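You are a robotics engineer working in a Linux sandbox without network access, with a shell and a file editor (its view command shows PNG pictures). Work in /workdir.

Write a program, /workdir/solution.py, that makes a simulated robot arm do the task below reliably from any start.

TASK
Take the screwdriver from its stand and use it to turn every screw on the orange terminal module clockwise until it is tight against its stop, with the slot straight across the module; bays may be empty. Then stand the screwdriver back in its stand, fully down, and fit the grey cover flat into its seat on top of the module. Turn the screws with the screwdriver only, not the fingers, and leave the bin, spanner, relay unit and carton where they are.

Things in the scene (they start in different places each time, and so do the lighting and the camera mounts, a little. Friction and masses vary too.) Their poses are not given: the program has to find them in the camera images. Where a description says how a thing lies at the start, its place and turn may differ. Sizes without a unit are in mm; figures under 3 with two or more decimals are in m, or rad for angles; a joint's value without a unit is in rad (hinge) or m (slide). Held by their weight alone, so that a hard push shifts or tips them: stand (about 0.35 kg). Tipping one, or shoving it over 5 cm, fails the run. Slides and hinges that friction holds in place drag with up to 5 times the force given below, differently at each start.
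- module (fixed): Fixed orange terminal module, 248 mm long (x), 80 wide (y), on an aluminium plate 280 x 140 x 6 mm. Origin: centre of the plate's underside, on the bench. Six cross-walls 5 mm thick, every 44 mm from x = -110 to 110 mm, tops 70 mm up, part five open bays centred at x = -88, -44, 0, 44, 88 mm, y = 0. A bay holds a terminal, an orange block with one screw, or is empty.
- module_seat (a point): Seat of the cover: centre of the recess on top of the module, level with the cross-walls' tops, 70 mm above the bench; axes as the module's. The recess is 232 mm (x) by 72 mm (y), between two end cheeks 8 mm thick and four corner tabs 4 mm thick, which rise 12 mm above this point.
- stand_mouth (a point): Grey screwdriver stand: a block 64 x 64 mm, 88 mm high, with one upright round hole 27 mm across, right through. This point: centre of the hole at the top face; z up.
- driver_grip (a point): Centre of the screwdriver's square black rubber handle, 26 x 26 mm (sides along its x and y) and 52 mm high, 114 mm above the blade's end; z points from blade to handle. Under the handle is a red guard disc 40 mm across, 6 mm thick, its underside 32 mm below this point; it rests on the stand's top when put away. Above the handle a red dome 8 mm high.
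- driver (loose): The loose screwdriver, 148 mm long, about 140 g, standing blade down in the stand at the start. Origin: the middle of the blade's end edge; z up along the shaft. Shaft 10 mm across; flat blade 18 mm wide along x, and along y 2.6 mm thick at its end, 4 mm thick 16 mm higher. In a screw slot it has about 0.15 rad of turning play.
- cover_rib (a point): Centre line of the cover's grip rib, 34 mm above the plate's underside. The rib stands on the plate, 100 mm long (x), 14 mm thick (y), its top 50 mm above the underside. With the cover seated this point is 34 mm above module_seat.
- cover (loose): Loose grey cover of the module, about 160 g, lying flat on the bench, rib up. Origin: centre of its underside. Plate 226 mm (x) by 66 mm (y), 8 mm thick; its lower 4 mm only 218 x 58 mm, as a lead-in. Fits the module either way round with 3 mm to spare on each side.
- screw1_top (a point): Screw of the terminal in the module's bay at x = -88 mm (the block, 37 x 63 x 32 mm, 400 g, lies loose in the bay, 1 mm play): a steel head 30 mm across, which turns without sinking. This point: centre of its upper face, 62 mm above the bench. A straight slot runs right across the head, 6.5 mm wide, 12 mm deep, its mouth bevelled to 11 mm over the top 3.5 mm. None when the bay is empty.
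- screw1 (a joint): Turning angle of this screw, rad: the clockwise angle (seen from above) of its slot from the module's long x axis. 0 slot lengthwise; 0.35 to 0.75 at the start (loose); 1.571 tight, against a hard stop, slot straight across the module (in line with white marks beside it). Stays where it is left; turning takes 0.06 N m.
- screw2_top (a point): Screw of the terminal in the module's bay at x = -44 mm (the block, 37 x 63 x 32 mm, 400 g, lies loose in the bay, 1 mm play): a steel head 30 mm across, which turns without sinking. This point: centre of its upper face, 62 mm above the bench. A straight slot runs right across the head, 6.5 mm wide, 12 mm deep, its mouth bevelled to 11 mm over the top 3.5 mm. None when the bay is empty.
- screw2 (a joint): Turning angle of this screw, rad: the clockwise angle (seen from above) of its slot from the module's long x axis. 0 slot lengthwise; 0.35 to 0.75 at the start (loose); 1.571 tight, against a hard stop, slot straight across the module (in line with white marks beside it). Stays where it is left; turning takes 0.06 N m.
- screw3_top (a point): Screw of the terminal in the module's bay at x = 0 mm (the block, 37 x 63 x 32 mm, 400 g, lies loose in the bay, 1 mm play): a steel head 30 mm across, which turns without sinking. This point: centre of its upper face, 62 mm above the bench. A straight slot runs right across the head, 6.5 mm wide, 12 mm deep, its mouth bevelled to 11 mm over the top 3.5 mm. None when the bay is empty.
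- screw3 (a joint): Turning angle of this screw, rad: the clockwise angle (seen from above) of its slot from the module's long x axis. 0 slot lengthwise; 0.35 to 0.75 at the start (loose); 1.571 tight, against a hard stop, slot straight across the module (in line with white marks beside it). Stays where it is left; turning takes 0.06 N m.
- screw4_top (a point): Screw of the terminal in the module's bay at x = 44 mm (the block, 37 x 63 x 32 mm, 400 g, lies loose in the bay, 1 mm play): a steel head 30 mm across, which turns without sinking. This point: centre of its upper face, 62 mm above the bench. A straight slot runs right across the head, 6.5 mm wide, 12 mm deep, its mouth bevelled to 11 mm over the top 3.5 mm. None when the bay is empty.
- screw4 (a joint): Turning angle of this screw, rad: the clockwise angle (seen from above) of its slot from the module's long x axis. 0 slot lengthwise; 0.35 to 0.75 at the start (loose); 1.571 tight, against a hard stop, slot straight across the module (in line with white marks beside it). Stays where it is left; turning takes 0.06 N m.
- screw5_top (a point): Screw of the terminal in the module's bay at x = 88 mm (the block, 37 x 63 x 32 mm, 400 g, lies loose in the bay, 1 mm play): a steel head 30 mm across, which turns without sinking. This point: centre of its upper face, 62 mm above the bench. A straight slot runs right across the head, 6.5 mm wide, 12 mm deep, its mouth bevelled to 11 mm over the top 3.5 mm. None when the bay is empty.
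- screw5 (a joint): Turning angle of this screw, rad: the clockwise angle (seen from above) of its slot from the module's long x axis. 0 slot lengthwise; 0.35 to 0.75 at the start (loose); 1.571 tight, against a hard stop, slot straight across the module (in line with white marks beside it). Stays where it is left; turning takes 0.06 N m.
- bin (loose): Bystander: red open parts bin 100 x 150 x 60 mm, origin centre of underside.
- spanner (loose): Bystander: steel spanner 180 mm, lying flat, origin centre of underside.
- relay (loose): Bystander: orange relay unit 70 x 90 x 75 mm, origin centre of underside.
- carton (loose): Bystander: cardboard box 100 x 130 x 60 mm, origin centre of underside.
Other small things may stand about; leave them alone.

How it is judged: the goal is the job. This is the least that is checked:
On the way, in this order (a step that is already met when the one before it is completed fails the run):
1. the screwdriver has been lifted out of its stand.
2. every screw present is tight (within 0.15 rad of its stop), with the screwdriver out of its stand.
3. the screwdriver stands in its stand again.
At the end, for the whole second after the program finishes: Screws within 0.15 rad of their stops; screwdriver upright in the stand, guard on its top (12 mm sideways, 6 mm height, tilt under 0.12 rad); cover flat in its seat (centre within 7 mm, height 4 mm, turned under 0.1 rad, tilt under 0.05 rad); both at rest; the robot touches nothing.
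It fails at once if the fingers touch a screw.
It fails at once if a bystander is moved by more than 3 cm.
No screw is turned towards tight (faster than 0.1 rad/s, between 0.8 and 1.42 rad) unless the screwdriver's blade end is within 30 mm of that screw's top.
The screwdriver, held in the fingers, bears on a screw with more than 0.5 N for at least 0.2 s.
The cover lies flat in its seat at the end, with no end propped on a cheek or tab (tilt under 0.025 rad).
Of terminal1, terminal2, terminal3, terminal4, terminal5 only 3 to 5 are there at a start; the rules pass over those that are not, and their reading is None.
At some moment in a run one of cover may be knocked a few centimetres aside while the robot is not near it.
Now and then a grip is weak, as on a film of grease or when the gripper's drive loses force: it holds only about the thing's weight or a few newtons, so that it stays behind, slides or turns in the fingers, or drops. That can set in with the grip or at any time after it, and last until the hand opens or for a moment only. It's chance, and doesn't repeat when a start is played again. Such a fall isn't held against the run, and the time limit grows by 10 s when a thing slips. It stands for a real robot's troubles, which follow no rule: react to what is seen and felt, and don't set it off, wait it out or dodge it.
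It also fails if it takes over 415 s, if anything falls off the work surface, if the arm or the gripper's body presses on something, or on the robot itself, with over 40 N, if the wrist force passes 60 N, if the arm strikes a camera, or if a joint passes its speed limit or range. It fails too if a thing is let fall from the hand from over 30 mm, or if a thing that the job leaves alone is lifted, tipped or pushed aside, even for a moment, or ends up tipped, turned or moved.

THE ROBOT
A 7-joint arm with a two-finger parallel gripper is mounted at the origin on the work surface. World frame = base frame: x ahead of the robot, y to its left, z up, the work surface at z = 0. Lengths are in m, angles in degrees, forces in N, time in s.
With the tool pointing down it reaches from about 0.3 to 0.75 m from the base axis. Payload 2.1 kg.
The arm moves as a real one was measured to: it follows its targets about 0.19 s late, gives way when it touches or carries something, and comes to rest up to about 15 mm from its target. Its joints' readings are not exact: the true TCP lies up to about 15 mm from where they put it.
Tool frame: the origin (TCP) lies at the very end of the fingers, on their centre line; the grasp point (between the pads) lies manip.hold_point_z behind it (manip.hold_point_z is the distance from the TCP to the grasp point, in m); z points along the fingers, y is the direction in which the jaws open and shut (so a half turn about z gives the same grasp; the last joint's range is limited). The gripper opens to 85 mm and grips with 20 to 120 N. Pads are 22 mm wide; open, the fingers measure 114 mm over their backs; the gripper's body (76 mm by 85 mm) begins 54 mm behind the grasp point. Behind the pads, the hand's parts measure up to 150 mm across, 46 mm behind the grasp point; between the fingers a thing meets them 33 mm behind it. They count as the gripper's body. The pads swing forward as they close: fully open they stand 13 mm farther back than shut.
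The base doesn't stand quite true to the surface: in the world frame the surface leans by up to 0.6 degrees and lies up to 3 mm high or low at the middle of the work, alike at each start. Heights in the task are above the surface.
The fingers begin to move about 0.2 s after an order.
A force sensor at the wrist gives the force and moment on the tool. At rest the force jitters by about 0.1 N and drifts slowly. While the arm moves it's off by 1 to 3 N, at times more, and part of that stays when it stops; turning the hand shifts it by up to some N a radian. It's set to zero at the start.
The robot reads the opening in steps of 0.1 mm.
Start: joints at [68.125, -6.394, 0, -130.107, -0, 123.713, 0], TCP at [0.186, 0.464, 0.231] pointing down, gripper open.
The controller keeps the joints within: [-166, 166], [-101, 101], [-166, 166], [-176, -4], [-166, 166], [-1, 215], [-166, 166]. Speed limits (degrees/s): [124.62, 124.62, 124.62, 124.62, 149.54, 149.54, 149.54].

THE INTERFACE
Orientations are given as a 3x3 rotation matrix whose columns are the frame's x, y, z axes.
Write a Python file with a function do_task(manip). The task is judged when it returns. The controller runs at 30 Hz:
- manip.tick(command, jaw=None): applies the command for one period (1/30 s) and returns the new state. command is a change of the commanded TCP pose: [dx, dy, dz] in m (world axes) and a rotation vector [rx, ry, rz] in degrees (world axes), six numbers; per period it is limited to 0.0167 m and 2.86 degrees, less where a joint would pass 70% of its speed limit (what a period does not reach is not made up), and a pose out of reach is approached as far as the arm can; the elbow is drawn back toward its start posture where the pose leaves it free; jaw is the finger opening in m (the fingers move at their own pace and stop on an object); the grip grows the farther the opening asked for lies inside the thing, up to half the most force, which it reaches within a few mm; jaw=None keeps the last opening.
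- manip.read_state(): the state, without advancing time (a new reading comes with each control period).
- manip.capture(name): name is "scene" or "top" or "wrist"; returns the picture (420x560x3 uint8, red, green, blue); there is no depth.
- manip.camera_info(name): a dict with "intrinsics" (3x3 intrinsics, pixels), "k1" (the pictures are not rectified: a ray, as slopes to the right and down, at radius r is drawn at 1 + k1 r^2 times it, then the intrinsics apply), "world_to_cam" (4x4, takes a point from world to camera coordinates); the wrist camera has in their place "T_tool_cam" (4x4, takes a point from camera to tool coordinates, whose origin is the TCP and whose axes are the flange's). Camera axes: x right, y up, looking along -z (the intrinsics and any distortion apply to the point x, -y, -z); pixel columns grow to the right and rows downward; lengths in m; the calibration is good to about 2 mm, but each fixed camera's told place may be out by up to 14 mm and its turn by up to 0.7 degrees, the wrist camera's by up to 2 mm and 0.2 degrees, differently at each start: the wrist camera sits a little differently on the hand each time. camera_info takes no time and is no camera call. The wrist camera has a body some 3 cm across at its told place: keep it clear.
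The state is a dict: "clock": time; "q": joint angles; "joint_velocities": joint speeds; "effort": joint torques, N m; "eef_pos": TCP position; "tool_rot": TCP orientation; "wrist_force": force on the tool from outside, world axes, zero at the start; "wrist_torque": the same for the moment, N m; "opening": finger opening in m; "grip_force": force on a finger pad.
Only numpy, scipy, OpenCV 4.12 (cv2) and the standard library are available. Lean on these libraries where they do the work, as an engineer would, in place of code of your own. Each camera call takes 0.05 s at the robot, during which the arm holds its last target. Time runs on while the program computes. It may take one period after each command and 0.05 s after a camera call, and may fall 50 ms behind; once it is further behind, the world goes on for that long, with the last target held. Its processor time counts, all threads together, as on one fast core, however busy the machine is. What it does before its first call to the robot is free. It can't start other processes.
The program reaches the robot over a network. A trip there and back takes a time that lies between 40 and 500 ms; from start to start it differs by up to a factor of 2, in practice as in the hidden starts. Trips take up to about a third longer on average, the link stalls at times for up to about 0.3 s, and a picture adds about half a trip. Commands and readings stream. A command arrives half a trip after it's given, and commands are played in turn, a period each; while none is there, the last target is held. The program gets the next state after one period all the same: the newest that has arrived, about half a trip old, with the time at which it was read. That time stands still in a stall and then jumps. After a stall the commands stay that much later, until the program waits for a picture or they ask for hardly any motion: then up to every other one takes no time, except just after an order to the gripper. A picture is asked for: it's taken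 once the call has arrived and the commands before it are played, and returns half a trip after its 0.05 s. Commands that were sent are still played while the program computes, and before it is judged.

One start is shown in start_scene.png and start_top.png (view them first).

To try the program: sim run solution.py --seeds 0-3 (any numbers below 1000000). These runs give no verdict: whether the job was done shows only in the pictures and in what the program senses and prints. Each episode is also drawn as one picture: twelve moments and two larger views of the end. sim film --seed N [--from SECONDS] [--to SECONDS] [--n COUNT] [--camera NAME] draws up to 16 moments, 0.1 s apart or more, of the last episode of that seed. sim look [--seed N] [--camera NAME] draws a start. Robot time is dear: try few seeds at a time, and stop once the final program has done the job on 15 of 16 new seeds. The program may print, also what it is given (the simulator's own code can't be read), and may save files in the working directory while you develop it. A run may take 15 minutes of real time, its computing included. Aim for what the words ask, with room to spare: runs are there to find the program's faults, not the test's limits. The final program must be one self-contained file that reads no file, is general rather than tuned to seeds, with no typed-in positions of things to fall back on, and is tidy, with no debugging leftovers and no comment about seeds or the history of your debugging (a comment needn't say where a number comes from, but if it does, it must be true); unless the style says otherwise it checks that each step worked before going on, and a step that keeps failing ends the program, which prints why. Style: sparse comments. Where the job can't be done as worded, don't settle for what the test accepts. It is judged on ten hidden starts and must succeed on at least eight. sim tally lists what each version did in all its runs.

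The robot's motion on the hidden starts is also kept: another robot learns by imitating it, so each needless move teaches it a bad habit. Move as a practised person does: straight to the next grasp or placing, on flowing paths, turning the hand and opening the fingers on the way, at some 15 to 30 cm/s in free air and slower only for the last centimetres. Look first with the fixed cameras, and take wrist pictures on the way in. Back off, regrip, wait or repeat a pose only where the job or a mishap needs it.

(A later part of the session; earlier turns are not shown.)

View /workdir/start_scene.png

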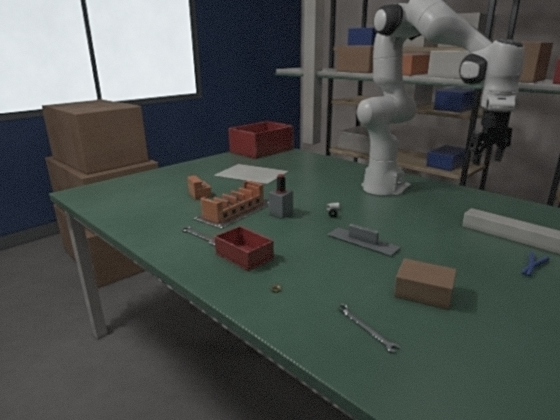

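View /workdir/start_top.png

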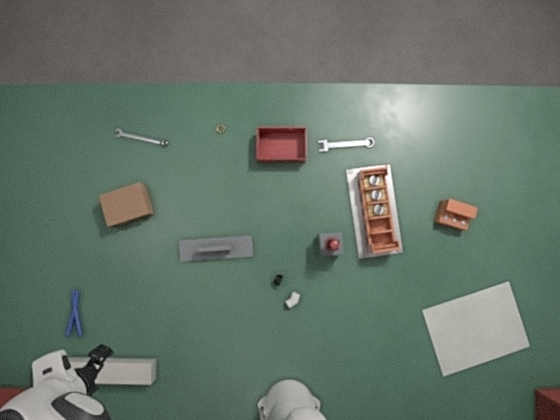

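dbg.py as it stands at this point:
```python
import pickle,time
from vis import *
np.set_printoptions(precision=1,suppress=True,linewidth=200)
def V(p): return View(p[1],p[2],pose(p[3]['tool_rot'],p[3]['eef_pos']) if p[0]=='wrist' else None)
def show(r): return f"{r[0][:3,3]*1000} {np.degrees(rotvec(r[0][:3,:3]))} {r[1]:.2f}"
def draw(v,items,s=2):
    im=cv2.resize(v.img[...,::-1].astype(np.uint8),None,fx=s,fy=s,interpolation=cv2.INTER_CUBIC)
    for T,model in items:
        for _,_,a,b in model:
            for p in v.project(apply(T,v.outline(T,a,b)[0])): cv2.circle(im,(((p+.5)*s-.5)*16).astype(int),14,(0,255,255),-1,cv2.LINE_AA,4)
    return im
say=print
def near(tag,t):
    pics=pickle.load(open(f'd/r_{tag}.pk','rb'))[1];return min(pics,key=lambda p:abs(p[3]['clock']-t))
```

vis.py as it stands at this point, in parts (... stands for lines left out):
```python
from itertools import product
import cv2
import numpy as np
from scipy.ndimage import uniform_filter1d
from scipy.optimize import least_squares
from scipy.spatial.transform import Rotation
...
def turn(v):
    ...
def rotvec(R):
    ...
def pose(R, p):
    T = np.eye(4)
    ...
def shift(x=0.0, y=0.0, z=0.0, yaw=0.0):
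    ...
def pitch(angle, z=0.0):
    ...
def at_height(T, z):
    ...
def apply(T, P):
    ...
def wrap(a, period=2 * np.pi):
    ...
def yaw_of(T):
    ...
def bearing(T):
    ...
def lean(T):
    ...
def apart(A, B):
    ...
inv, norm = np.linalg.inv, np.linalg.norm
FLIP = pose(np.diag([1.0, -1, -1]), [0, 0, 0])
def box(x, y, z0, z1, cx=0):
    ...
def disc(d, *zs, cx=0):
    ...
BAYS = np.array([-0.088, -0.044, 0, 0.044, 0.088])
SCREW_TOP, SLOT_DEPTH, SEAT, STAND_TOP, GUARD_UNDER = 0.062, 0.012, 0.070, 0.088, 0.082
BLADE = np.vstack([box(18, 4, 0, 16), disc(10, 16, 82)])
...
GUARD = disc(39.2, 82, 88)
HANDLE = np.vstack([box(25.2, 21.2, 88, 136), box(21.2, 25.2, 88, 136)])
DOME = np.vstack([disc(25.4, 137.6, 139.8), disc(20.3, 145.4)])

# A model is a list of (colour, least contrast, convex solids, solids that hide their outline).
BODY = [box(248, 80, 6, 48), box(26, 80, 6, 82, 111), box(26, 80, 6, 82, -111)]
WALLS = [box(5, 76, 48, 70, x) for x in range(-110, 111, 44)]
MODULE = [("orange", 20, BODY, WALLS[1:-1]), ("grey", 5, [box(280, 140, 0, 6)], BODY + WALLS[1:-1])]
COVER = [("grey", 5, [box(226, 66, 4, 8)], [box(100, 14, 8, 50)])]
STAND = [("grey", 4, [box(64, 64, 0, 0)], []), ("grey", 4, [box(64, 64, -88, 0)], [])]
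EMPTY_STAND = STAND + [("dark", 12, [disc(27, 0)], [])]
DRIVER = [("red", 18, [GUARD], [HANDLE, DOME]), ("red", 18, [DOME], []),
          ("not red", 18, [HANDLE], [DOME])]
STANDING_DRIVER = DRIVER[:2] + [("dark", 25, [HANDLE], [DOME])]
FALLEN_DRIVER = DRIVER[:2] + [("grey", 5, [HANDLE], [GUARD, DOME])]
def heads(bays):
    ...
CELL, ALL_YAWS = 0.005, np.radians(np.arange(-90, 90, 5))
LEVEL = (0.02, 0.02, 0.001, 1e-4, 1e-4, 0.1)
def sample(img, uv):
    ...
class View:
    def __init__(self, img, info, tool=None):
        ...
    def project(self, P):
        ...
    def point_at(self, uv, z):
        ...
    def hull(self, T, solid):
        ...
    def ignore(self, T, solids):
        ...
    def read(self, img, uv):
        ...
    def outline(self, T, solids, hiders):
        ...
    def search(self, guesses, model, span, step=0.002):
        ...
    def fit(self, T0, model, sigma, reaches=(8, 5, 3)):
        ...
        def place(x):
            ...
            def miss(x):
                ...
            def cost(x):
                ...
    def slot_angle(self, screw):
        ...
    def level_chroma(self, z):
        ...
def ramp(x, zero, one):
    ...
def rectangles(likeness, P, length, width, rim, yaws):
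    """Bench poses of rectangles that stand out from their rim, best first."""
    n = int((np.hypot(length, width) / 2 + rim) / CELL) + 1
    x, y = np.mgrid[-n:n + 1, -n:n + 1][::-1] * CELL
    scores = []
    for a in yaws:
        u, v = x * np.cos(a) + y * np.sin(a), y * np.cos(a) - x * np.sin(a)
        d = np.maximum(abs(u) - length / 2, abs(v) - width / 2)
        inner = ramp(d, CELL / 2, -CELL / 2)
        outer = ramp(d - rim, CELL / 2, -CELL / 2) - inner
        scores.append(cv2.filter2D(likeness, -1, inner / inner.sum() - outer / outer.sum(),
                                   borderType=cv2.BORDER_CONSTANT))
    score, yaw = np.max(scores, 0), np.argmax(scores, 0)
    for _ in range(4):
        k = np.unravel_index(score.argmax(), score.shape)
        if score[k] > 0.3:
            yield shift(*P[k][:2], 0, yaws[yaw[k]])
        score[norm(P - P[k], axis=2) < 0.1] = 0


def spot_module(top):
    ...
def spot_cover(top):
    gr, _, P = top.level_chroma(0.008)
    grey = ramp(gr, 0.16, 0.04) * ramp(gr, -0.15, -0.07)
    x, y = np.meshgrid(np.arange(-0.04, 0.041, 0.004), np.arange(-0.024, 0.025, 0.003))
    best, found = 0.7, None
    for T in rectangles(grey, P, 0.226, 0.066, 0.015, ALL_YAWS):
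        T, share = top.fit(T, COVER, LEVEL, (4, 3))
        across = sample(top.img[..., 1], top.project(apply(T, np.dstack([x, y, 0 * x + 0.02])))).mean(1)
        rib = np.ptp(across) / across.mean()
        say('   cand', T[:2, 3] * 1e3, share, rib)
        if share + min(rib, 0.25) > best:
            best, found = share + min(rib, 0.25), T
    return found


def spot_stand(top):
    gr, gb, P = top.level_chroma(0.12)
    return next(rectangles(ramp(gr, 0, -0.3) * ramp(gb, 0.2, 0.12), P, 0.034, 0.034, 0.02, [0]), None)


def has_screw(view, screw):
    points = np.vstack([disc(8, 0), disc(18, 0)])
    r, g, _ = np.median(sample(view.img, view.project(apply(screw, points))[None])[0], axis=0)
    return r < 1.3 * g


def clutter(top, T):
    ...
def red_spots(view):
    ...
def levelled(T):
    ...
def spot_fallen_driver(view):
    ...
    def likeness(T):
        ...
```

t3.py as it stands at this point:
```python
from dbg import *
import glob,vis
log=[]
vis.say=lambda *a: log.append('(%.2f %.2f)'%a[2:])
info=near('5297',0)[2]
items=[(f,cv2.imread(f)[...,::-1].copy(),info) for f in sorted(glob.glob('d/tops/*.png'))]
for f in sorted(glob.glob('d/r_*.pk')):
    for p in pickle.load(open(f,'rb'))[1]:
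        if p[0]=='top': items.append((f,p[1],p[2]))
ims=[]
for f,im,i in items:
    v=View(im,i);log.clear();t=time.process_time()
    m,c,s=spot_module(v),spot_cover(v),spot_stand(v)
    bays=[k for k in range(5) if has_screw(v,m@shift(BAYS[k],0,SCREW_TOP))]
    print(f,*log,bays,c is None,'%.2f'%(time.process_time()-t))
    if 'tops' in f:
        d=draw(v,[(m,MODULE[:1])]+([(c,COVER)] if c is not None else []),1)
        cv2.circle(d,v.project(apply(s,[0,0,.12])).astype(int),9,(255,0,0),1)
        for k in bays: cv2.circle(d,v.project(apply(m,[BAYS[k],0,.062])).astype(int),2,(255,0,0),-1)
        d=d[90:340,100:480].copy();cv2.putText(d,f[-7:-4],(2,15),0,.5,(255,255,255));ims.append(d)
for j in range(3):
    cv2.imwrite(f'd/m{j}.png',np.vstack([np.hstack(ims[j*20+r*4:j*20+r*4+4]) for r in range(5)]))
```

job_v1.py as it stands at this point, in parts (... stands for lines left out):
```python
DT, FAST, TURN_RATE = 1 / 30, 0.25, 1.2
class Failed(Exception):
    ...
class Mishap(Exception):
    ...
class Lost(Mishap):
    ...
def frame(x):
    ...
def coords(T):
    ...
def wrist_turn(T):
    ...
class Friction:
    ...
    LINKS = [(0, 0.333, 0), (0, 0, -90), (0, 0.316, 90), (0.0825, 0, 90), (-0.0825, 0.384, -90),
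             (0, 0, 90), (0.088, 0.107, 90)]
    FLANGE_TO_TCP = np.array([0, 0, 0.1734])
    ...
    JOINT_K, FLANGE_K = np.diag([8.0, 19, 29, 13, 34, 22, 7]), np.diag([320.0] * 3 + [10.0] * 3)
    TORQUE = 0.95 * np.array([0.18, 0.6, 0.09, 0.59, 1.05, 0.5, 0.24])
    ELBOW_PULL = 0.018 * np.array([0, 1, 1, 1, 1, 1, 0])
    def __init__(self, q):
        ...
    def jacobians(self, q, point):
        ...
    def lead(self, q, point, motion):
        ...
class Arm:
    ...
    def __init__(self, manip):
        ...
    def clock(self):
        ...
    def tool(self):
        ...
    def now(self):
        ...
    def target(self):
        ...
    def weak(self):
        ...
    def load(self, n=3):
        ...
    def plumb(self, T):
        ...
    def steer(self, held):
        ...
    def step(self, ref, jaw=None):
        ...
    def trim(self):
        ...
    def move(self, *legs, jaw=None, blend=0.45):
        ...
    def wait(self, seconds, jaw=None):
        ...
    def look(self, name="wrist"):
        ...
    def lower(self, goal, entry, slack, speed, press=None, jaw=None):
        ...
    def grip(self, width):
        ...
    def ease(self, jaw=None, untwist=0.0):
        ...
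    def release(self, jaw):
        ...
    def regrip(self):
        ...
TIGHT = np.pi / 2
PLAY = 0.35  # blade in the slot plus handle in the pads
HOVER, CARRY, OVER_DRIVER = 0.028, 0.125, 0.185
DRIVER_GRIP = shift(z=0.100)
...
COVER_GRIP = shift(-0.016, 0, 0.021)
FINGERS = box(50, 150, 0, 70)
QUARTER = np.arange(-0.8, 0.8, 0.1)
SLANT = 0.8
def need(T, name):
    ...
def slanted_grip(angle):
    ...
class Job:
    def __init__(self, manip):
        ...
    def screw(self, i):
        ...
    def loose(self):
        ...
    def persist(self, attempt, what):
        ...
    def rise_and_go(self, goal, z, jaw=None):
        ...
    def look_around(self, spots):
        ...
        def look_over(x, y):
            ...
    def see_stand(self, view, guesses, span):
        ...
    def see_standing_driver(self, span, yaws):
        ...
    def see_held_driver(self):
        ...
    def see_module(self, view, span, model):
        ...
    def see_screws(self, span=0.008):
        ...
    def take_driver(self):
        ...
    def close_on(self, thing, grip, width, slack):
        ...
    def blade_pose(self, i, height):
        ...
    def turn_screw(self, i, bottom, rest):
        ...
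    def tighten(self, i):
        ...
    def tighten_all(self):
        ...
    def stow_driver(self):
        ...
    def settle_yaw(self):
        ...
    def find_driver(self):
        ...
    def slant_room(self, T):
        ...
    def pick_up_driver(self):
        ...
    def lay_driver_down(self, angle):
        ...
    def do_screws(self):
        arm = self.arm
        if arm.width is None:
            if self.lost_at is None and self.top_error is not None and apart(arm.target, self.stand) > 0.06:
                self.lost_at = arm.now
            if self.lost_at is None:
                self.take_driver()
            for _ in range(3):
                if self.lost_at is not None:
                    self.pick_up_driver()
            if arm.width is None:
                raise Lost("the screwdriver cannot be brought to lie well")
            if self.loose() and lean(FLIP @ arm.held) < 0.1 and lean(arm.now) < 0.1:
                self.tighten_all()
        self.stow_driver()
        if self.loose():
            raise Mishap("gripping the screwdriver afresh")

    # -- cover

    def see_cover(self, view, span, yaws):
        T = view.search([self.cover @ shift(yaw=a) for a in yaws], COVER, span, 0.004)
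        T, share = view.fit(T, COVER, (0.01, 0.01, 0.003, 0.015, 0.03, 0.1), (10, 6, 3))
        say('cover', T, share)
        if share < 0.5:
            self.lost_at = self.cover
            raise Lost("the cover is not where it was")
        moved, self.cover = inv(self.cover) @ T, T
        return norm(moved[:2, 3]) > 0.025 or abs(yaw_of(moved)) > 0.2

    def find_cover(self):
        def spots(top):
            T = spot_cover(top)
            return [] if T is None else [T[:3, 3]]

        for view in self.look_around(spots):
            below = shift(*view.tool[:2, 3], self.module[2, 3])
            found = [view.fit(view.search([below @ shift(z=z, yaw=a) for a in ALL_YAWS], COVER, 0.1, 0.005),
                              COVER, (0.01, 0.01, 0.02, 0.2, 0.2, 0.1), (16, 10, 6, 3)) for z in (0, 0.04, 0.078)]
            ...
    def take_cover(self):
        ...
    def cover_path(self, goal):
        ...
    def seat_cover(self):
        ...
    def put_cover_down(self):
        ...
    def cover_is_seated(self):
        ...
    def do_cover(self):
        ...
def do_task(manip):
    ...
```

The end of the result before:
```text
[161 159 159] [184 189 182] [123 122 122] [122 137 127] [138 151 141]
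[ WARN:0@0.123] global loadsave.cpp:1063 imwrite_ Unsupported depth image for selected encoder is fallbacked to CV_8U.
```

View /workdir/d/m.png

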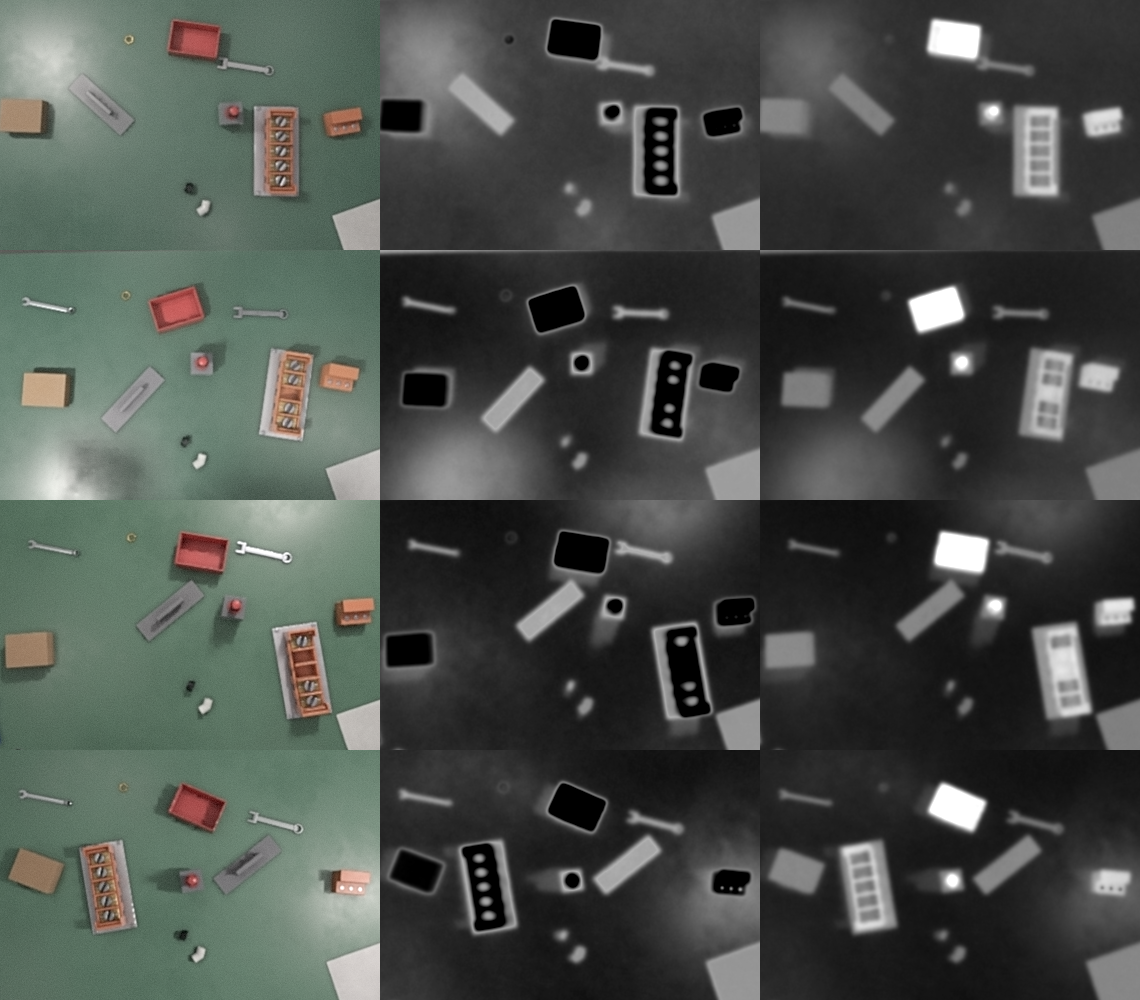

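```bash
cd /workdir && python3 - <<'E'
s=open('vis.py').read()
s=s.replace('''    gr, _, P = top.level_chroma(0.008)
    grey = ramp(gr, 0.16, 0.04) * ramp(gr, -0.15, -0.07)
''','''    P = top.level_chroma(0.008)[2]
    grey = ramp(np.nan_to_num(sample(top.colour["grey"], top.project(P)), nan=-25), -25, 0)
''')
s=s.replace("if score[k] > 0.3:","if score[k] > 0.15:")
s=s.replace("T, share = top.fit(T, COVER, LEVEL, (4, 3))\n","T, share = top.fit(top.search([T], COVER, 0.016, 0.004), COVER, LEVEL, (4, 3))\n")
s=s.replace('COVER = [("grey", 5,','COVER = [("grey", 3.5,')
s=s.replace("best, found = 0.7, None","best, found = 0.8, None")
open('vis.py','w').write(s)
E
sed -i "s/'(%.2f %.2f)'%a\[2:\]/str(np.round(a[2:],2).tolist())/" t3.py; python3 t3.py | cut -c3-
```

```text
tops/500.png [4.0, 0.63, 0.08] [1.0, 0.55] [0.38, 0.55] [0.28, 0.56] [0.0, 0.01] [0, 1, 2, 3, 4] False 0.37
tops/501.png [4.0, 0.5, 0.06] [1.0, 0.93] [0.09, 0.01] [0.07, 0.02] [0.41, 0.5] [0, 2, 3, 4] False 0.38
tops/502.png [4.0, 0.69, 0.11] [0.89, 0.46] [0.11, 0.01] [0.27, 0.87] [0.38, 0.52] [0, 1, 2, 3, 4] False 0.37
tops/503.png [4.0, 0.54, 0.09] [0.89, 0.43] [0.11, 0.03] [0.31, 0.65] [0.39, 0.52] [0, 1, 2, 3, 4] False 0.38
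tops/504.png [4.0, 0.52, 0.31] [0.84, 0.4] [0.42, 0.62] [0.15, 0.02] [0.41, 0.57] [1, 3, 4] False 0.38
tops/505.png [4.0, 0.61, 0.12] [1.0, 0.71] [0.48, 0.03] [0.19, 0.01] [0.44, 0.59] [0, 1, 2, 3, 4] False 0.40
tops/506.png [4.0, 0.61, 0.11] [1.0, 0.71] [0.06, 0.01] [0.52, 0.14] [0.48, 0.38] [1, 2, 4] False 0.37
tops/507.png [4.0, 0.62, 0.34] [1.0, 0.43] [0.09, 0.01] [0.42, 0.71] [0.52, 0.18] [0, 1, 2, 4] False 0.37
tops/508.png [4.0, 0.76, 0.06] [1.0, 0.58] [0.38, 0.53] [0.19, 0.01] [0.0, 0.11] [0, 1, 2, 3, 4] False 0.36
tops/509.png [4.0, 0.49, 0.1] [0.89, 0.58] [0.37, 0.57] [0.15, 0.01] [0.56, 0.16] [0, 2, 3] False 0.37
tops/510.png [4.0, 0.55, 0.25] [1.0, 0.81] [0.5, 0.01] [0.0, 0.02] [0.41, 0.58] [2, 3, 4] False 0.37
tops/511.png [4.0, 0.6, 0.06] [1.0, 0.72] [0.11, 0.01] [0.53, 0.05] [0.53, 0.2] [0, 1, 2, 3, 4] False 0.37
tops/512.png [4.0, 0.5, 0.07] [1.0, 0.61] [0.06, 0.02] [0.41, 0.5] [0.49, 0.03] [0, 1, 3, 4] False 0.33
tops/513.png [4.0, 0.56, 0.12] [0.89, 0.37] [0.02, 0.03] [0.0, 0.04] [0.36, 0.56] [0, 1, 2, 3, 4] False 0.27
tops/514.png [4.0, 0.52, 0.12] [0.67, 0.57] [0.04, 0.02] [0.4, 0.56] [0.39, 0.58] [0, 1, 2, 3] False 0.28
tops/515.png [4.0, 0.53, 0.28] [0.93, 0.97] [0.11, 0.01] [0.56, 0.17] [0.6, 0.19] [1, 3, 4] False 0.28
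tops/516.png [4.0, 0.7, 0.06] [1.0, 0.5] [0.39, 0.47] [0.13, 0.02] [0.52, 0.17] [0, 1, 2, 3, 4] False 0.27
tops/517.png [4.0, 0.5, 0.07] [0.87, 0.97] [0.41, 0.53] [0.3, 0.51] [0.02, 0.04] [0, 1, 2] False 0.28
tops/518.png [4.0, 0.6, 0.3] [0.89, 0.71] [0.42, 0.55] [0.52, 0.2] [0.15, 0.01] [0, 1, 2, 3, 4] False 0.30
tops/519.png [4.0, 0.92, 0.41] [1.0, 0.71] [0.11, 0.01] [0.46, 0.49] [0.52, 0.13] [2, 3, 4] False 0.30
tops/520.png [4.0, 0.69, 0.35] [1.0, 0.59] [0.07, 0.01] [0.29, 0.82] [0.43, 0.56] [1, 3, 4] False 0.28
tops/521.png [4.0, 0.76, 0.24] [1.0, 0.26] [0.0, 0.03] [0.4, 0.53] [0.0, 0.03] [0, 1, 3, 4] False 0.27
tops/522.png [4.0, 0.43, 0.2] [0.89, 0.83] [0.11, 0.01] [0.53, 0.11] [0.41, 0.45] [0, 1, 3, 4] False 0.30
tops/523.png [4.0, 0.53, 0.23] [0.89, 0.26] [0.0, 0.06] [0.22, 0.65] [0.59, 0.08] [0, 2, 3] False 0.27
tops/524.png [4.0, 0.6, 0.15] [0.93, 0.88] [0.04, 0.04] [0.04, 0.1] [0.4, 0.61] [0, 1, 2, 3, 4] False 0.30
tops/525.png [4.0, 0.67, 0.3] [1.0, 0.4] [0.11, 0.01] [0.39, 0.61] [0.3, 0.59] [1, 3, 4] False 0.28
tops/526.png [4.0, 0.36, 0.09] [0.87, 0.42] [0.42, 0.61] [0.05, 0.02] [0.42, 0.66] [0, 1, 2, 3, 4] False 0.28
tops/527.png [4.0, 0.63, 0.09] [1.0, 0.99] [0.13, 0.01] [0.32, 0.02] [0.56, 0.3] [0, 1, 2, 3, 4] False 0.29
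tops/528.png [4.0, 0.58, 0.09] [1.0, 0.6] [0.39, 0.67] [0.09, 0.01] [0.39, 0.7] [1, 2, 3, 4] False 0.28
tops/529.png [4.0, 0.74, 0.07] [1.0, 0.51] [0.3, 0.24] [0.0, 0.02] [0.36, 0.52] [0, 1, 2, 3, 4] False 0.28
tops/530.png [4.0, 0.77, 0.09] [1.0, 0.69] [0.11, 0.01] [0.41, 0.61] [0.61, 0.19] [0, 1, 2, 3] False 0.29
tops/531.png [4.0, 0.78, 0.37] [1.0, 0.77] [0.09, 0.01] [0.52, 0.23] [0.52, 0.07] [0, 1, 4] False 0.28
tops/532.png [4.0, 0.54, 0.24] [1.0, 0.8] [0.43, 0.47] [0.11, 0.01] [0.41, 0.49] [0, 2, 3] False 0.31
tops/533.png [4.0, 0.46, 0.07] [0.89, 0.36] [0.38, 0.65] [0.0, 0.01] [0.39, 0.61] [1, 2, 3, 4] False 0.36
tops/534.png [4.0, 0.6, 0.3] [0.89, 0.53] [0.04, 0.02] [0.4, 0.56] [0.52, 0.05] [0, 3, 4] False 0.29
tops/535.png [4.0, 0.53, 0.26] [1.0, 0.55] [0.0, 0.12] [0.0, 0.06] [0.51, 0.19] [0, 1, 2, 3, 4] False 0.33
tops/536.png [4.0, 0.57, 0.18] [0.89, 0.68] [0.15, 0.01] [0.56, 0.1] [0.37, 0.69] [0, 1, 4] False 0.34
tops/537.png [4.0, 0.41, 0.1] [1.0, 0.34] [0.41, 0.62] [0.19, 0.02] [0.41, 0.57] [0, 1, 2, 3, 4] False 0.30
tops/538.png [4.0, 0.48, 0.27] [0.87, 0.63] [0.09, 0.01] [0.39, 0.58] [0.39, 0.59] [0, 1, 4] False 0.29
tops/539.png [4.0, 0.74, 0.19] [0.91, 0.61] [0.0, 0.03] [0.39, 0.54] [0.13, 0.01] [1, 2, 3, 4] False 0.29
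tops/540.png [4.0, 0.57, 0.31] [0.89, 0.56] [0.09, 0.01] [0.39, 0.64] [0.11, 0.11] [1, 3, 4] False 0.34
tops/541.png [4.0, 0.77, 0.11] [1.0, 0.51] [0.11, 0.02] [0.38, 0.44] [0.42, 0.51] [0, 1, 2, 3, 4] False 0.29
tops/542.png [4.0, 0.58, 0.08] [1.0, 0.66] [0.13, 0.02] [0.41, 0.64] [0.5, 0.07] [0, 1, 2, 3, 4] False 0.29
tops/543.png [4.0, 0.58, 0.26] [0.89, 0.73] [0.41, 0.58] [0.11, 0.01] [0.54, 0.13] [0, 1, 2, 3, 4] False 0.29
tops/544.png [4.0, 0.72, 0.28] [1.0, 0.45] [0.0, 0.01] [0.37, 0.56] [0.51, 0.04] [0, 1, 2] False 0.29
tops/545.png [4.0, 0.69, 0.05] [1.0, 0.42] [0.4, 0.72] [0.13, 0.04] [0.0, 0.09] [2, 3, 4] False 0.27
tops/546.png [4.0, 0.85, 0.42] [1.0, 0.59] [0.41, 0.4] [0.09, 0.01] [0.52, 0.11] [1, 2, 3] False 0.29
tops/547.png [4.0, 0.52, 0.16] [1.0, 0.34] [0.15, 0.01] [0.43, 0.63] [0.31, 0.46] [0, 1, 2, 3, 4] False 0.30
tops/548.png [4.0, 0.62, 0.3] [0.89, 0.54] [0.41, 0.52] [0.11, 0.02] [0.33, 0.49] [0, 1, 2, 4] False 0.34
tops/549.png [4.0, 0.55, 0.11] [0.89, 0.41] [0.06, 0.04] [0.42, 0.79] [0.28, 0.78] [0, 1, 2, 3] False 0.35
tops/550.png [4.0, 0.68, 0.08] [1.0, 0.52] [0.0, 0.03] [0.39, 0.76] [0.29, 0.83] [0, 1, 2, 3, 4] False 0.28
tops/551.png [4.0, 0.74, 0.38] [0.89, 0.33] [0.13, 0.03] [0.42, 0.45] [0.51, 0.21] [2, 3, 4] False 0.33
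tops/552.png [4.0, 0.51, 0.17] [0.89, 0.43] [0.11, 0.01] [0.39, 0.74] [0.41, 0.76] [1, 3, 4] False 0.36
tops/553.png [4.0, 0.6, 0.08] [1.0, 0.4] [0.39, 0.73] [0.35, 0.64] [0.49, 0.06] [0, 2, 3, 4] False 0.43
tops/554.png [4.0, 0.54, 0.09] [0.89, 0.51] [0.15, 0.02] [0.07, 0.09] [0.33, 0.06] [0, 1, 2, 3, 4] False 0.44
tops/555.png [4.0, 0.57, 0.32] [0.89, 0.4] [0.52, 0.04] [0.41, 0.39] [0.47, 0.16] [0, 1, 3, 4] False 0.45
tops/556.png [4.0, 0.54, 0.28] [1.0, 0.68] [0.11, 0.01] [0.41, 0.6] [0.43, 0.59] [0, 1, 3, 4] False 0.45
tops/557.png [4.0, 0.63, 0.12] [1.0, 0.41] [0.42, 0.48] [0.52, 0.16] [0.52, 0.07] [0, 1, 2, 3, 4] False 0.44
tops/558.png [4.0, 0.49, 0.11] [1.0, 0.49] [0.38, 0.64] [0.13, 0.02] [0.0, 0.18] [0, 1, 2, 3] False 0.43
tops/559.png [4.0, 0.6, 0.22] [0.96, 0.44] [0.0, 0.03] [0.41, 0.77] [0.2, 0.59] [0, 1, 2, 3, 4] False 0.43
r_0950.pk [4.0, 0.69, 0.1] [1.0, 0.42] [0.11, 0.01] [0.39, 0.67] [0.39, 0.65] [0, 1, 2, 3, 4] False 0.44
r_0950.pk [4.0, 0.05, 0.04] [1.0, 0.43] [0.02, 0.07] [0.13, 0.14] [0.09, 0.02] [0, 1, 2, 3, 4] False 0.43
r_1184.pk [4.0, 0.9, 0.43] [1.0, 0.62] [0.52, 0.2] [0.0, 0.08] [0.5, 0.04] [0, 1, 4] False 0.42
r_1509.pk [4.0, 0.88, 0.14] [1.0, 0.51] [0.11, 0.02] [0.51, 0.11] [0.4, 0.53] [0, 1, 2, 3, 4] False 0.43
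r_1752.pk [4.0, 0.81, 0.06] [1.0, 0.66] [0.02, 0.01] [0.4, 0.63] [0.52, 0.19] [0, 2, 4] False 0.41
r_1752.pk [3.0, 0.09, 0.02] [1.0, 0.64] [0.15, 0.01] [0.02, 0.03] [0.3, 1.01] [0, 1, 2, 4] False 0.42
r_2067.pk [4.0, 0.78, 0.42] [1.0, 0.48] [0.52, 0.07] [0.51, 0.05] [0.31, 0.58] [0, 1, 2] False 0.43
r_2108.pk [4.0, 0.72, 0.11] [1.0, 0.69] [0.0, 0.02] [0.0, 0.05] [0.49, 0.09] [0, 2, 3, 4] False 0.42
r_2108.pk [4.0, 0.47, 0.18] [1.0, 0.7] [0.17, 0.01] [0.13, 1.15] [0.24, 1.05] [0, 2, 3, 4] False 0.44
r_3400.pk [4.0, 0.69, 0.11] [1.0, 0.8] [0.22, 0.02] [0.51, 0.21] [0.44, 0.43] [0, 1, 2, 3, 4] False 0.42
r_3567.pk [4.0, 0.8, 0.39] [1.0, 0.42] [0.39, 0.47] [0.0, 0.01] [0.52, 0.03] [0, 2, 3, 4] False 0.41
r_3567.pk [4.0, 0.09, 0.1] [1.0, 0.41] [0.21, 0.01] [0.33, 1.45] [0.23, 1.44] [0, 1, 2, 3] False 0.42
r_3586.pk [4.0, 0.85, 0.07] [1.0, 0.43] [0.0, 0.06] [0.41, 0.38] [0.0, 0.02] [0, 2, 3] False 0.40
r_3586.pk [4.0, 0.55, 0.08] [1.0, 0.37] [0.11, 0.05] [0.0, 0.04] [0.0, 0.02] [0, 1, 2, 3] False 0.34
r_3657.pk [4.0, 0.79, 0.1] [1.0, 0.37] [0.42, 0.48] [0.11, 0.01] [0.5, 0.07] [0, 1, 2, 3] False 0.29
r_3657.pk [4.0, 0.08, 0.07] [1.0, 0.31] [0.13, 0.11] [0.2, 0.13] [0.16, 0.06] [0, 1, 2, 3] False 0.28
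r_4764.pk [4.0, 0.63, 0.11] [1.0, 0.51] [0.13, 0.02] [0.49, 0.13] [0.0, 0.05] [0, 1, 2, 3, 4] False 0.27
r_5007.pk [4.0, 0.75, 0.09] [1.0, 0.41] [0.44, 0.04] [0.45, 0.51] [0.52, 0.08] [0, 1, 3, 4] False 0.28
r_5297.pk [4.0, 0.65, 0.33] [1.0, 0.79] [0.09, 0.01] [0.42, 0.59] [0.51, 0.1] [0, 3, 4] False 0.32
r_5777.pk [4.0, 0.83, 0.42] [1.0, 0.57] [0.09, 0.01] [0.43, 0.52] [0.54, 0.1] [0, 1, 3] False 0.32
r_5777.pk [4.0, 0.0, 0.07] [1.0, 0.44] [0.11, 0.01] [0.5, 0.95] [0.09, 0.01] [1, 2, 3, 4] False 0.29
r_6017.pk [4.0, 0.81, 0.06] [1.0, 0.61] [0.11, 0.01] [0.42, 0.56] [0.33, 0.57] [1, 2, 3, 4] False 0.27
r_6017.pk [4.0, 0.0, 0.0] [1.0, 0.67] [0.25, 0.32] [0.15, 0.01] [0.11, 0.02] [0, 1, 2, 4] False 0.27
r_6206.pk [4.0, 0.6, 0.13] [0.93, 0.92] [0.0, 0.01] [0.06, 0.02] [0.04, 0.02] [0, 1, 2, 3, 4] False 0.27
r_6206.pk [4.0, 0.05, 0.08] [0.87, 1.04] [0.18, 0.51] [0.0, 0.03] [0.02, 0.07] [0, 1, 2, 3, 4] False 0.27
r_8409.pk [4.0, 0.6, 0.1] [1.0, 0.72] [0.1, 0.01] [0.55, 0.12] [0.52, 0.17] [0, 1, 2, 3] False 0.28
r_9811.pk [4.0, 0.62, 0.09] [1.0, 0.47] [0.02, 0.02] [0.48, 0.44] [0.14, 0.08] [0, 1, 2, 3, 4] False 0.27
```

```bash
cd /workdir && python3 - <<'E'
s=open('vis.py').read()
a=s.index('    for _ in range(4):\n        k = np.unr');b=s.index('def has_screw')
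s=s[:a]+'''    for _ in range(3):
        k = np.unravel_index(score.argmax(), score.shape)
        if score[k] > 0.15:
            yield shift(*P[k][:2], 0, yaws[yaw[k]])
        score[norm(P - P[k], axis=2) < 0.1] = 0


def spot_module(top):
    gr, gb, P = top.level_chroma(0.065)
    for T in rectangles(ramp(gr, 0, -0.2) * ramp(gb, 0.05, 0.15), P, 0.248, 0.08, 0.02, ALL_YAWS):
        T, share = top.fit(T, MODULE, LEVEL, (4, 3))
        if share > 0.25 and sum(has_screw(top, T @ shift(x, 0, SCREW_TOP)) for x in BAYS) >= 3:
            return T


def spot_cover(top):
    P = top.level_chroma(0.008)[2]
    grey = ramp(np.nan_to_num(sample(top.colour["grey"], top.project(P)), nan=-25), -25, 0)
    x, y = np.meshgrid(np.arange(-0.04, 0.041, 0.004), np.arange(-0.024, 0.025, 0.003))
    for T in rectangles(grey, P, 0.226, 0.066, 0.015, ALL_YAWS):
        T, share = top.fit(top.search([T], COVER, 0.016, 0.004), COVER, LEVEL, (4, 3))
        across_rib = sample(top.img[..., 1], top.project(apply(T, np.dstack([x, y, 0 * x + 0.02])))).mean(1)
        if share > 0.62 and np.ptp(across_rib) > 0.08 * across_rib.mean():
            return T


def spot_stand(top):
    gr, gb, P = top.level_chroma(0.12)
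    return next(rectangles(ramp(gr, 0, -0.3) * ramp(gb, 0.2, 0.12), P, 0.034, 0.034, 0.02, [0]), None)


'''+s[b:]
open('vis.py','w').write(s)
E
cat > t4.py <<'E'
from dbg import *
import glob,vis
info=near('5297',0)[2]
items=[(f,cv2.imread(f)[...,::-1].copy(),info) for f in sorted(glob.glob('d/tops/*.png'))]
for f in sorted(glob.glob('d/r_*.pk')):
    p=pickle.load(open(f,'rb'))[1][0];items.append((f,p[1],p[2]))
R=[];M=[];S=[]
for f,im,i in items:
    v=View(im,i)
    m,c,s=spot_module(v),spot_cover(v),spot_stand(v)
    assert m is not None and c is not None and s is not None,f
    for x in BAYS:
        points = np.vstack([disc(8, 0), disc(18, 0)])
        r, g, _ = np.median(sample(v.img, v.project(apply(m@shift(x,0,.062), points))[None])[0], axis=0);R.append(r/g)
    def sc(l,P,L,W,rim,yaws):
        n=int((np.hypot(L,W)/2+rim)/CELL)+1;x,y=np.mgrid[-n:n+1,-n:n+1][::-1]*CELL;o=[]
        for a in yaws:
            u,w=x*np.cos(a)+y*np.sin(a),y*np.cos(a)-x*np.sin(a);d=np.maximum(abs(u)-L/2,abs(w)-W/2)
            inner=ramp(d,CELL/2,-CELL/2);outer=ramp(d-rim,CELL/2,-CELL/2)-inner
            o.append(cv2.filter2D(l,-1,inner/inner.sum()-outer/outer.sum(),borderType=0))
        o=np.max(o,0);k=np.unravel_index(o.argmax(),o.shape);return o[k],o[norm(P-P[k],axis=2)>.1].max()
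    gr,gb,P=v.level_chroma(.065);M.append(sc(ramp(gr,0,-.2)*ramp(gb,.05,.15),P,.248,.08,.02,ALL_YAWS))
    gr,gb,P=v.level_chroma(.12);S.append(sc(ramp(gr,0,-.3)*ramp(gb,.2,.12),P,.034,.034,.02,[0]))
np.set_printoptions(precision=2)
R=np.sort(R);print(R[R<1.3][-8:],R[R>=1.3][:8])
for A in (np.array(M),np.array(S)): print(A[np.argsort(A[:,0]-A[:,1])[:6]].tolist())
for f in sorted(glob.glob('d/start*.pk'))[:1]: d=pickle.load(open(f,'rb'));print(type(d),len(d), d.keys() if isinstance(d,dict) else [type(x) for x in d])
E
python3 t4.py
```

```text
[1.16 1.16 1.17 1.18 1.18 1.21 1.22 1.23] [1.34 1.36 1.43 1.45 1.45 1.46 1.47 1.48]
[[0.6982442736625671, 0.5802568793296814], [0.6406955122947693, 0.503792941570282], [0.619462251663208, 0.4295809864997864], [0.6491097211837769, 0.45902690291404724], [0.6646397113800049, 0.47228193283081055], [0.6131657361984253, 0.4192671477794647]]
[[0.7769225239753723, 0.49856147170066833], [0.7920899391174316, 0.5050762891769409], [0.8062236309051514, 0.5182528495788574], [0.8119053840637207, 0.5190109014511108], [0.80412757396698, 0.5102152228355408], [0.7969139218330383, 0.5013784170150757]]
<class 'dict'> 7 dict_keys(['s', 'top', 'top_i', 'scene', 'scene_i', 'wrist', 'wrist_i'])
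```

```bash
cd /workdir && cat > t5.py <<'E'
from dbg import *
import glob,vis
info=near('5297',0)[2]
items=[(f,cv2.imread(f)[...,::-1].copy(),info) for f in sorted(glob.glob('d/tops/*.png'))]
for f in sorted(glob.glob('d/r_*.pk')):
    p=pickle.load(open(f,'rb'))[1][0];items.append((f,p[1],p[2]))
F=[];tiles=[]
for f,im,i in items:
    v=View(im,i);m=spot_module(v)
    for x in BAYS:
        T=m@shift(x,0,.062);S=lambda P,img=v.img:sample(img,v.project(apply(T,P))[None])[0]
        r,g,b=np.median(S(np.vstack([disc(8,0),disc(18,0)])),axis=0)
        r2,g2,b2=np.median(S(np.array([[a,s*.036,0.005] for a in np.linspace(-.02,.02,9) for s in(-1,1)])),axis=0)
        G=S(np.vstack([disc(6,0),disc(12,0),disc(18,0)]))[:,1]
        F.append([r/g,(1-g/r)/(1-g2/r2),(1-b/r)/(1-b2/r2),G.std()/G.mean(),r/b])
        u,w=np.meshgrid(np.linspace(-.04,.04,80),np.linspace(-.025,.025,50))
        tiles.append(sample(v.img,v.project(apply(T,np.dstack([w,u,0*u]))))[...,::-1])
F=np.array(F);k=F[:,0]<1.3;np.set_printoptions(precision=2)
for j in range(5): print(j,np.sort(F[k,j])[[0,1,2,-3,-2,-1]],np.sort(F[~k,j])[[0,1,2,-3,-2,-1]])
o=np.argsort(F[:,0]);n=k.sum()
cv2.imwrite('d/m.png',cv2.resize(np.vstack([np.hstack([tiles[i] for i in o[n-8:n]]),np.hstack([tiles[i] for i in o[n:n+8]])]),None,fx=2,fy=2).astype(np.uint8))
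for f in sorted(glob.glob('d/start*.pk')):
    d=pickle.load(open(f,'rb'));a=spot_cover(View(d['top'],d['top_i']));b=spot_cover(View(d['scene'],d['scene_i']));print(f,None if b is None else round(apart(a,b)*1000))
E
python3 t5.py
```

View /workdir/d/m.png

```text
0 [1.   1.   1.01 1.21 1.22 1.23] [1.34 1.36 1.43 1.8  1.81 1.84]
1 [0.02 0.03 0.06 0.99 1.06 1.75] [0.98 0.99 1.02 2.67 2.71 2.77]
2 [0.04 0.06 0.06 0.92 0.98 1.53] [0.97 1.01 1.03 2.22 2.27 2.56]
3 [0.12 0.14 0.14 0.48 0.49 0.52] [0.03 0.03 0.04 0.22 0.26 0.32]
4 [1.01 1.02 1.02 1.33 1.34 1.43] [1.54 1.58 1.67 2.35 2.39 2.46]
d/start1799214236.640.pk 35
d/start1799214237.078.pk None
d/start1799214237.211.pk 17
d/start1799214239.161.pk 19
d/start1799214245.780.pk None
d/start1799214246.294.pk 454
d/start1799214246.366.pk 14
d/start1799214249.808.pk 19
d/start1799214256.315.pk 12
d/start1799214256.419.pk None
d/start1799214256.694.pk None
d/start1799214260.364.pk None
```

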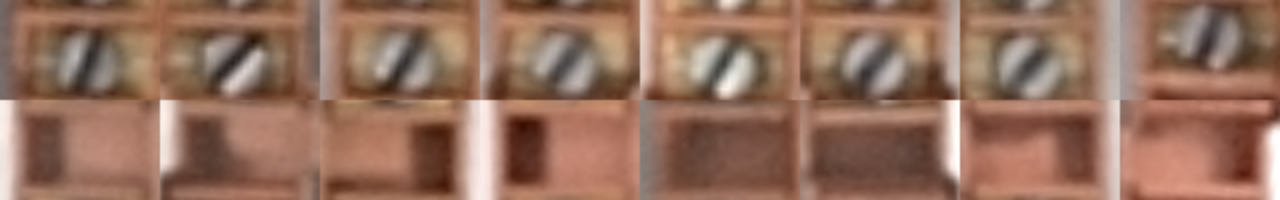

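```bash
cd /workdir && python3 - <<'E'
s=open('t5.py').read()
s=s.replace("F.append([r/g,","r3,g3,b3=S(np.array([[a,y,-.004] for a in np.linspace(-.01,.01,6) for y in np.linspace(-.026,.026,14)])).mean(0)\n        F.append([r/g,(g3-b3)/(r3-b3),")
s=s[:s.index("for f in sorted(glob.glob('d/start")]
exec(s)
E
```

```text
0 [1.   1.   1.01 1.21 1.22 1.23] [1.34 1.36 1.43 1.8  1.81 1.84]
1 [0.34 0.34 0.35 0.55 0.56 0.57] [0.2  0.21 0.21 0.3  0.31 0.32]
2 [0.02 0.03 0.06 0.99 1.06 1.75] [0.98 0.99 1.02 2.67 2.71 2.77]
3 [0.04 0.06 0.06 0.92 0.98 1.53] [0.97 1.01 1.03 2.22 2.27 2.56]
4 [0.12 0.14 0.14 0.48 0.49 0.52] [0.03 0.03 0.04 0.22 0.26 0.32]
```

```bash
cd /workdir && python3 - <<'E'
s=open('t5.py').read()
s=s.replace("F.append([r/g,","r3,g3,b3=S(np.array([[a,y,-.004] for a in np.linspace(-.01,.01,6) for y in (-.022,-.019,-.016,.016,.019,.022)])).mean(0)\n        F.append([r/g,(g3-b3)/(r3-b3),r/g-2*(g3-b3)/(r3-b3),r/g-3*(g3-b3)/(r3-b3),")
s=s[:s.index("for f in sorted(glob.glob('d/start")]
exec(s)
E
```

```text
0 [1.   1.   1.01 1.21 1.22 1.23] [1.34 1.36 1.43 1.8  1.81 1.84]
1 [0.38 0.4  0.41 0.57 0.57 0.57] [0.21 0.21 0.21 0.3  0.31 0.32]
2 [-0.13 -0.08 -0.08  0.33  0.37  0.43] [0.82 0.82 0.83 1.37 1.39 1.42]
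3 [-0.7  -0.65 -0.65 -0.07 -0.01  0.04] [0.53 0.56 0.56 1.16 1.18 1.22]
4 [0.02 0.03 0.06 0.99 1.06 1.75] [0.98 0.99 1.02 2.67 2.71 2.77]
```

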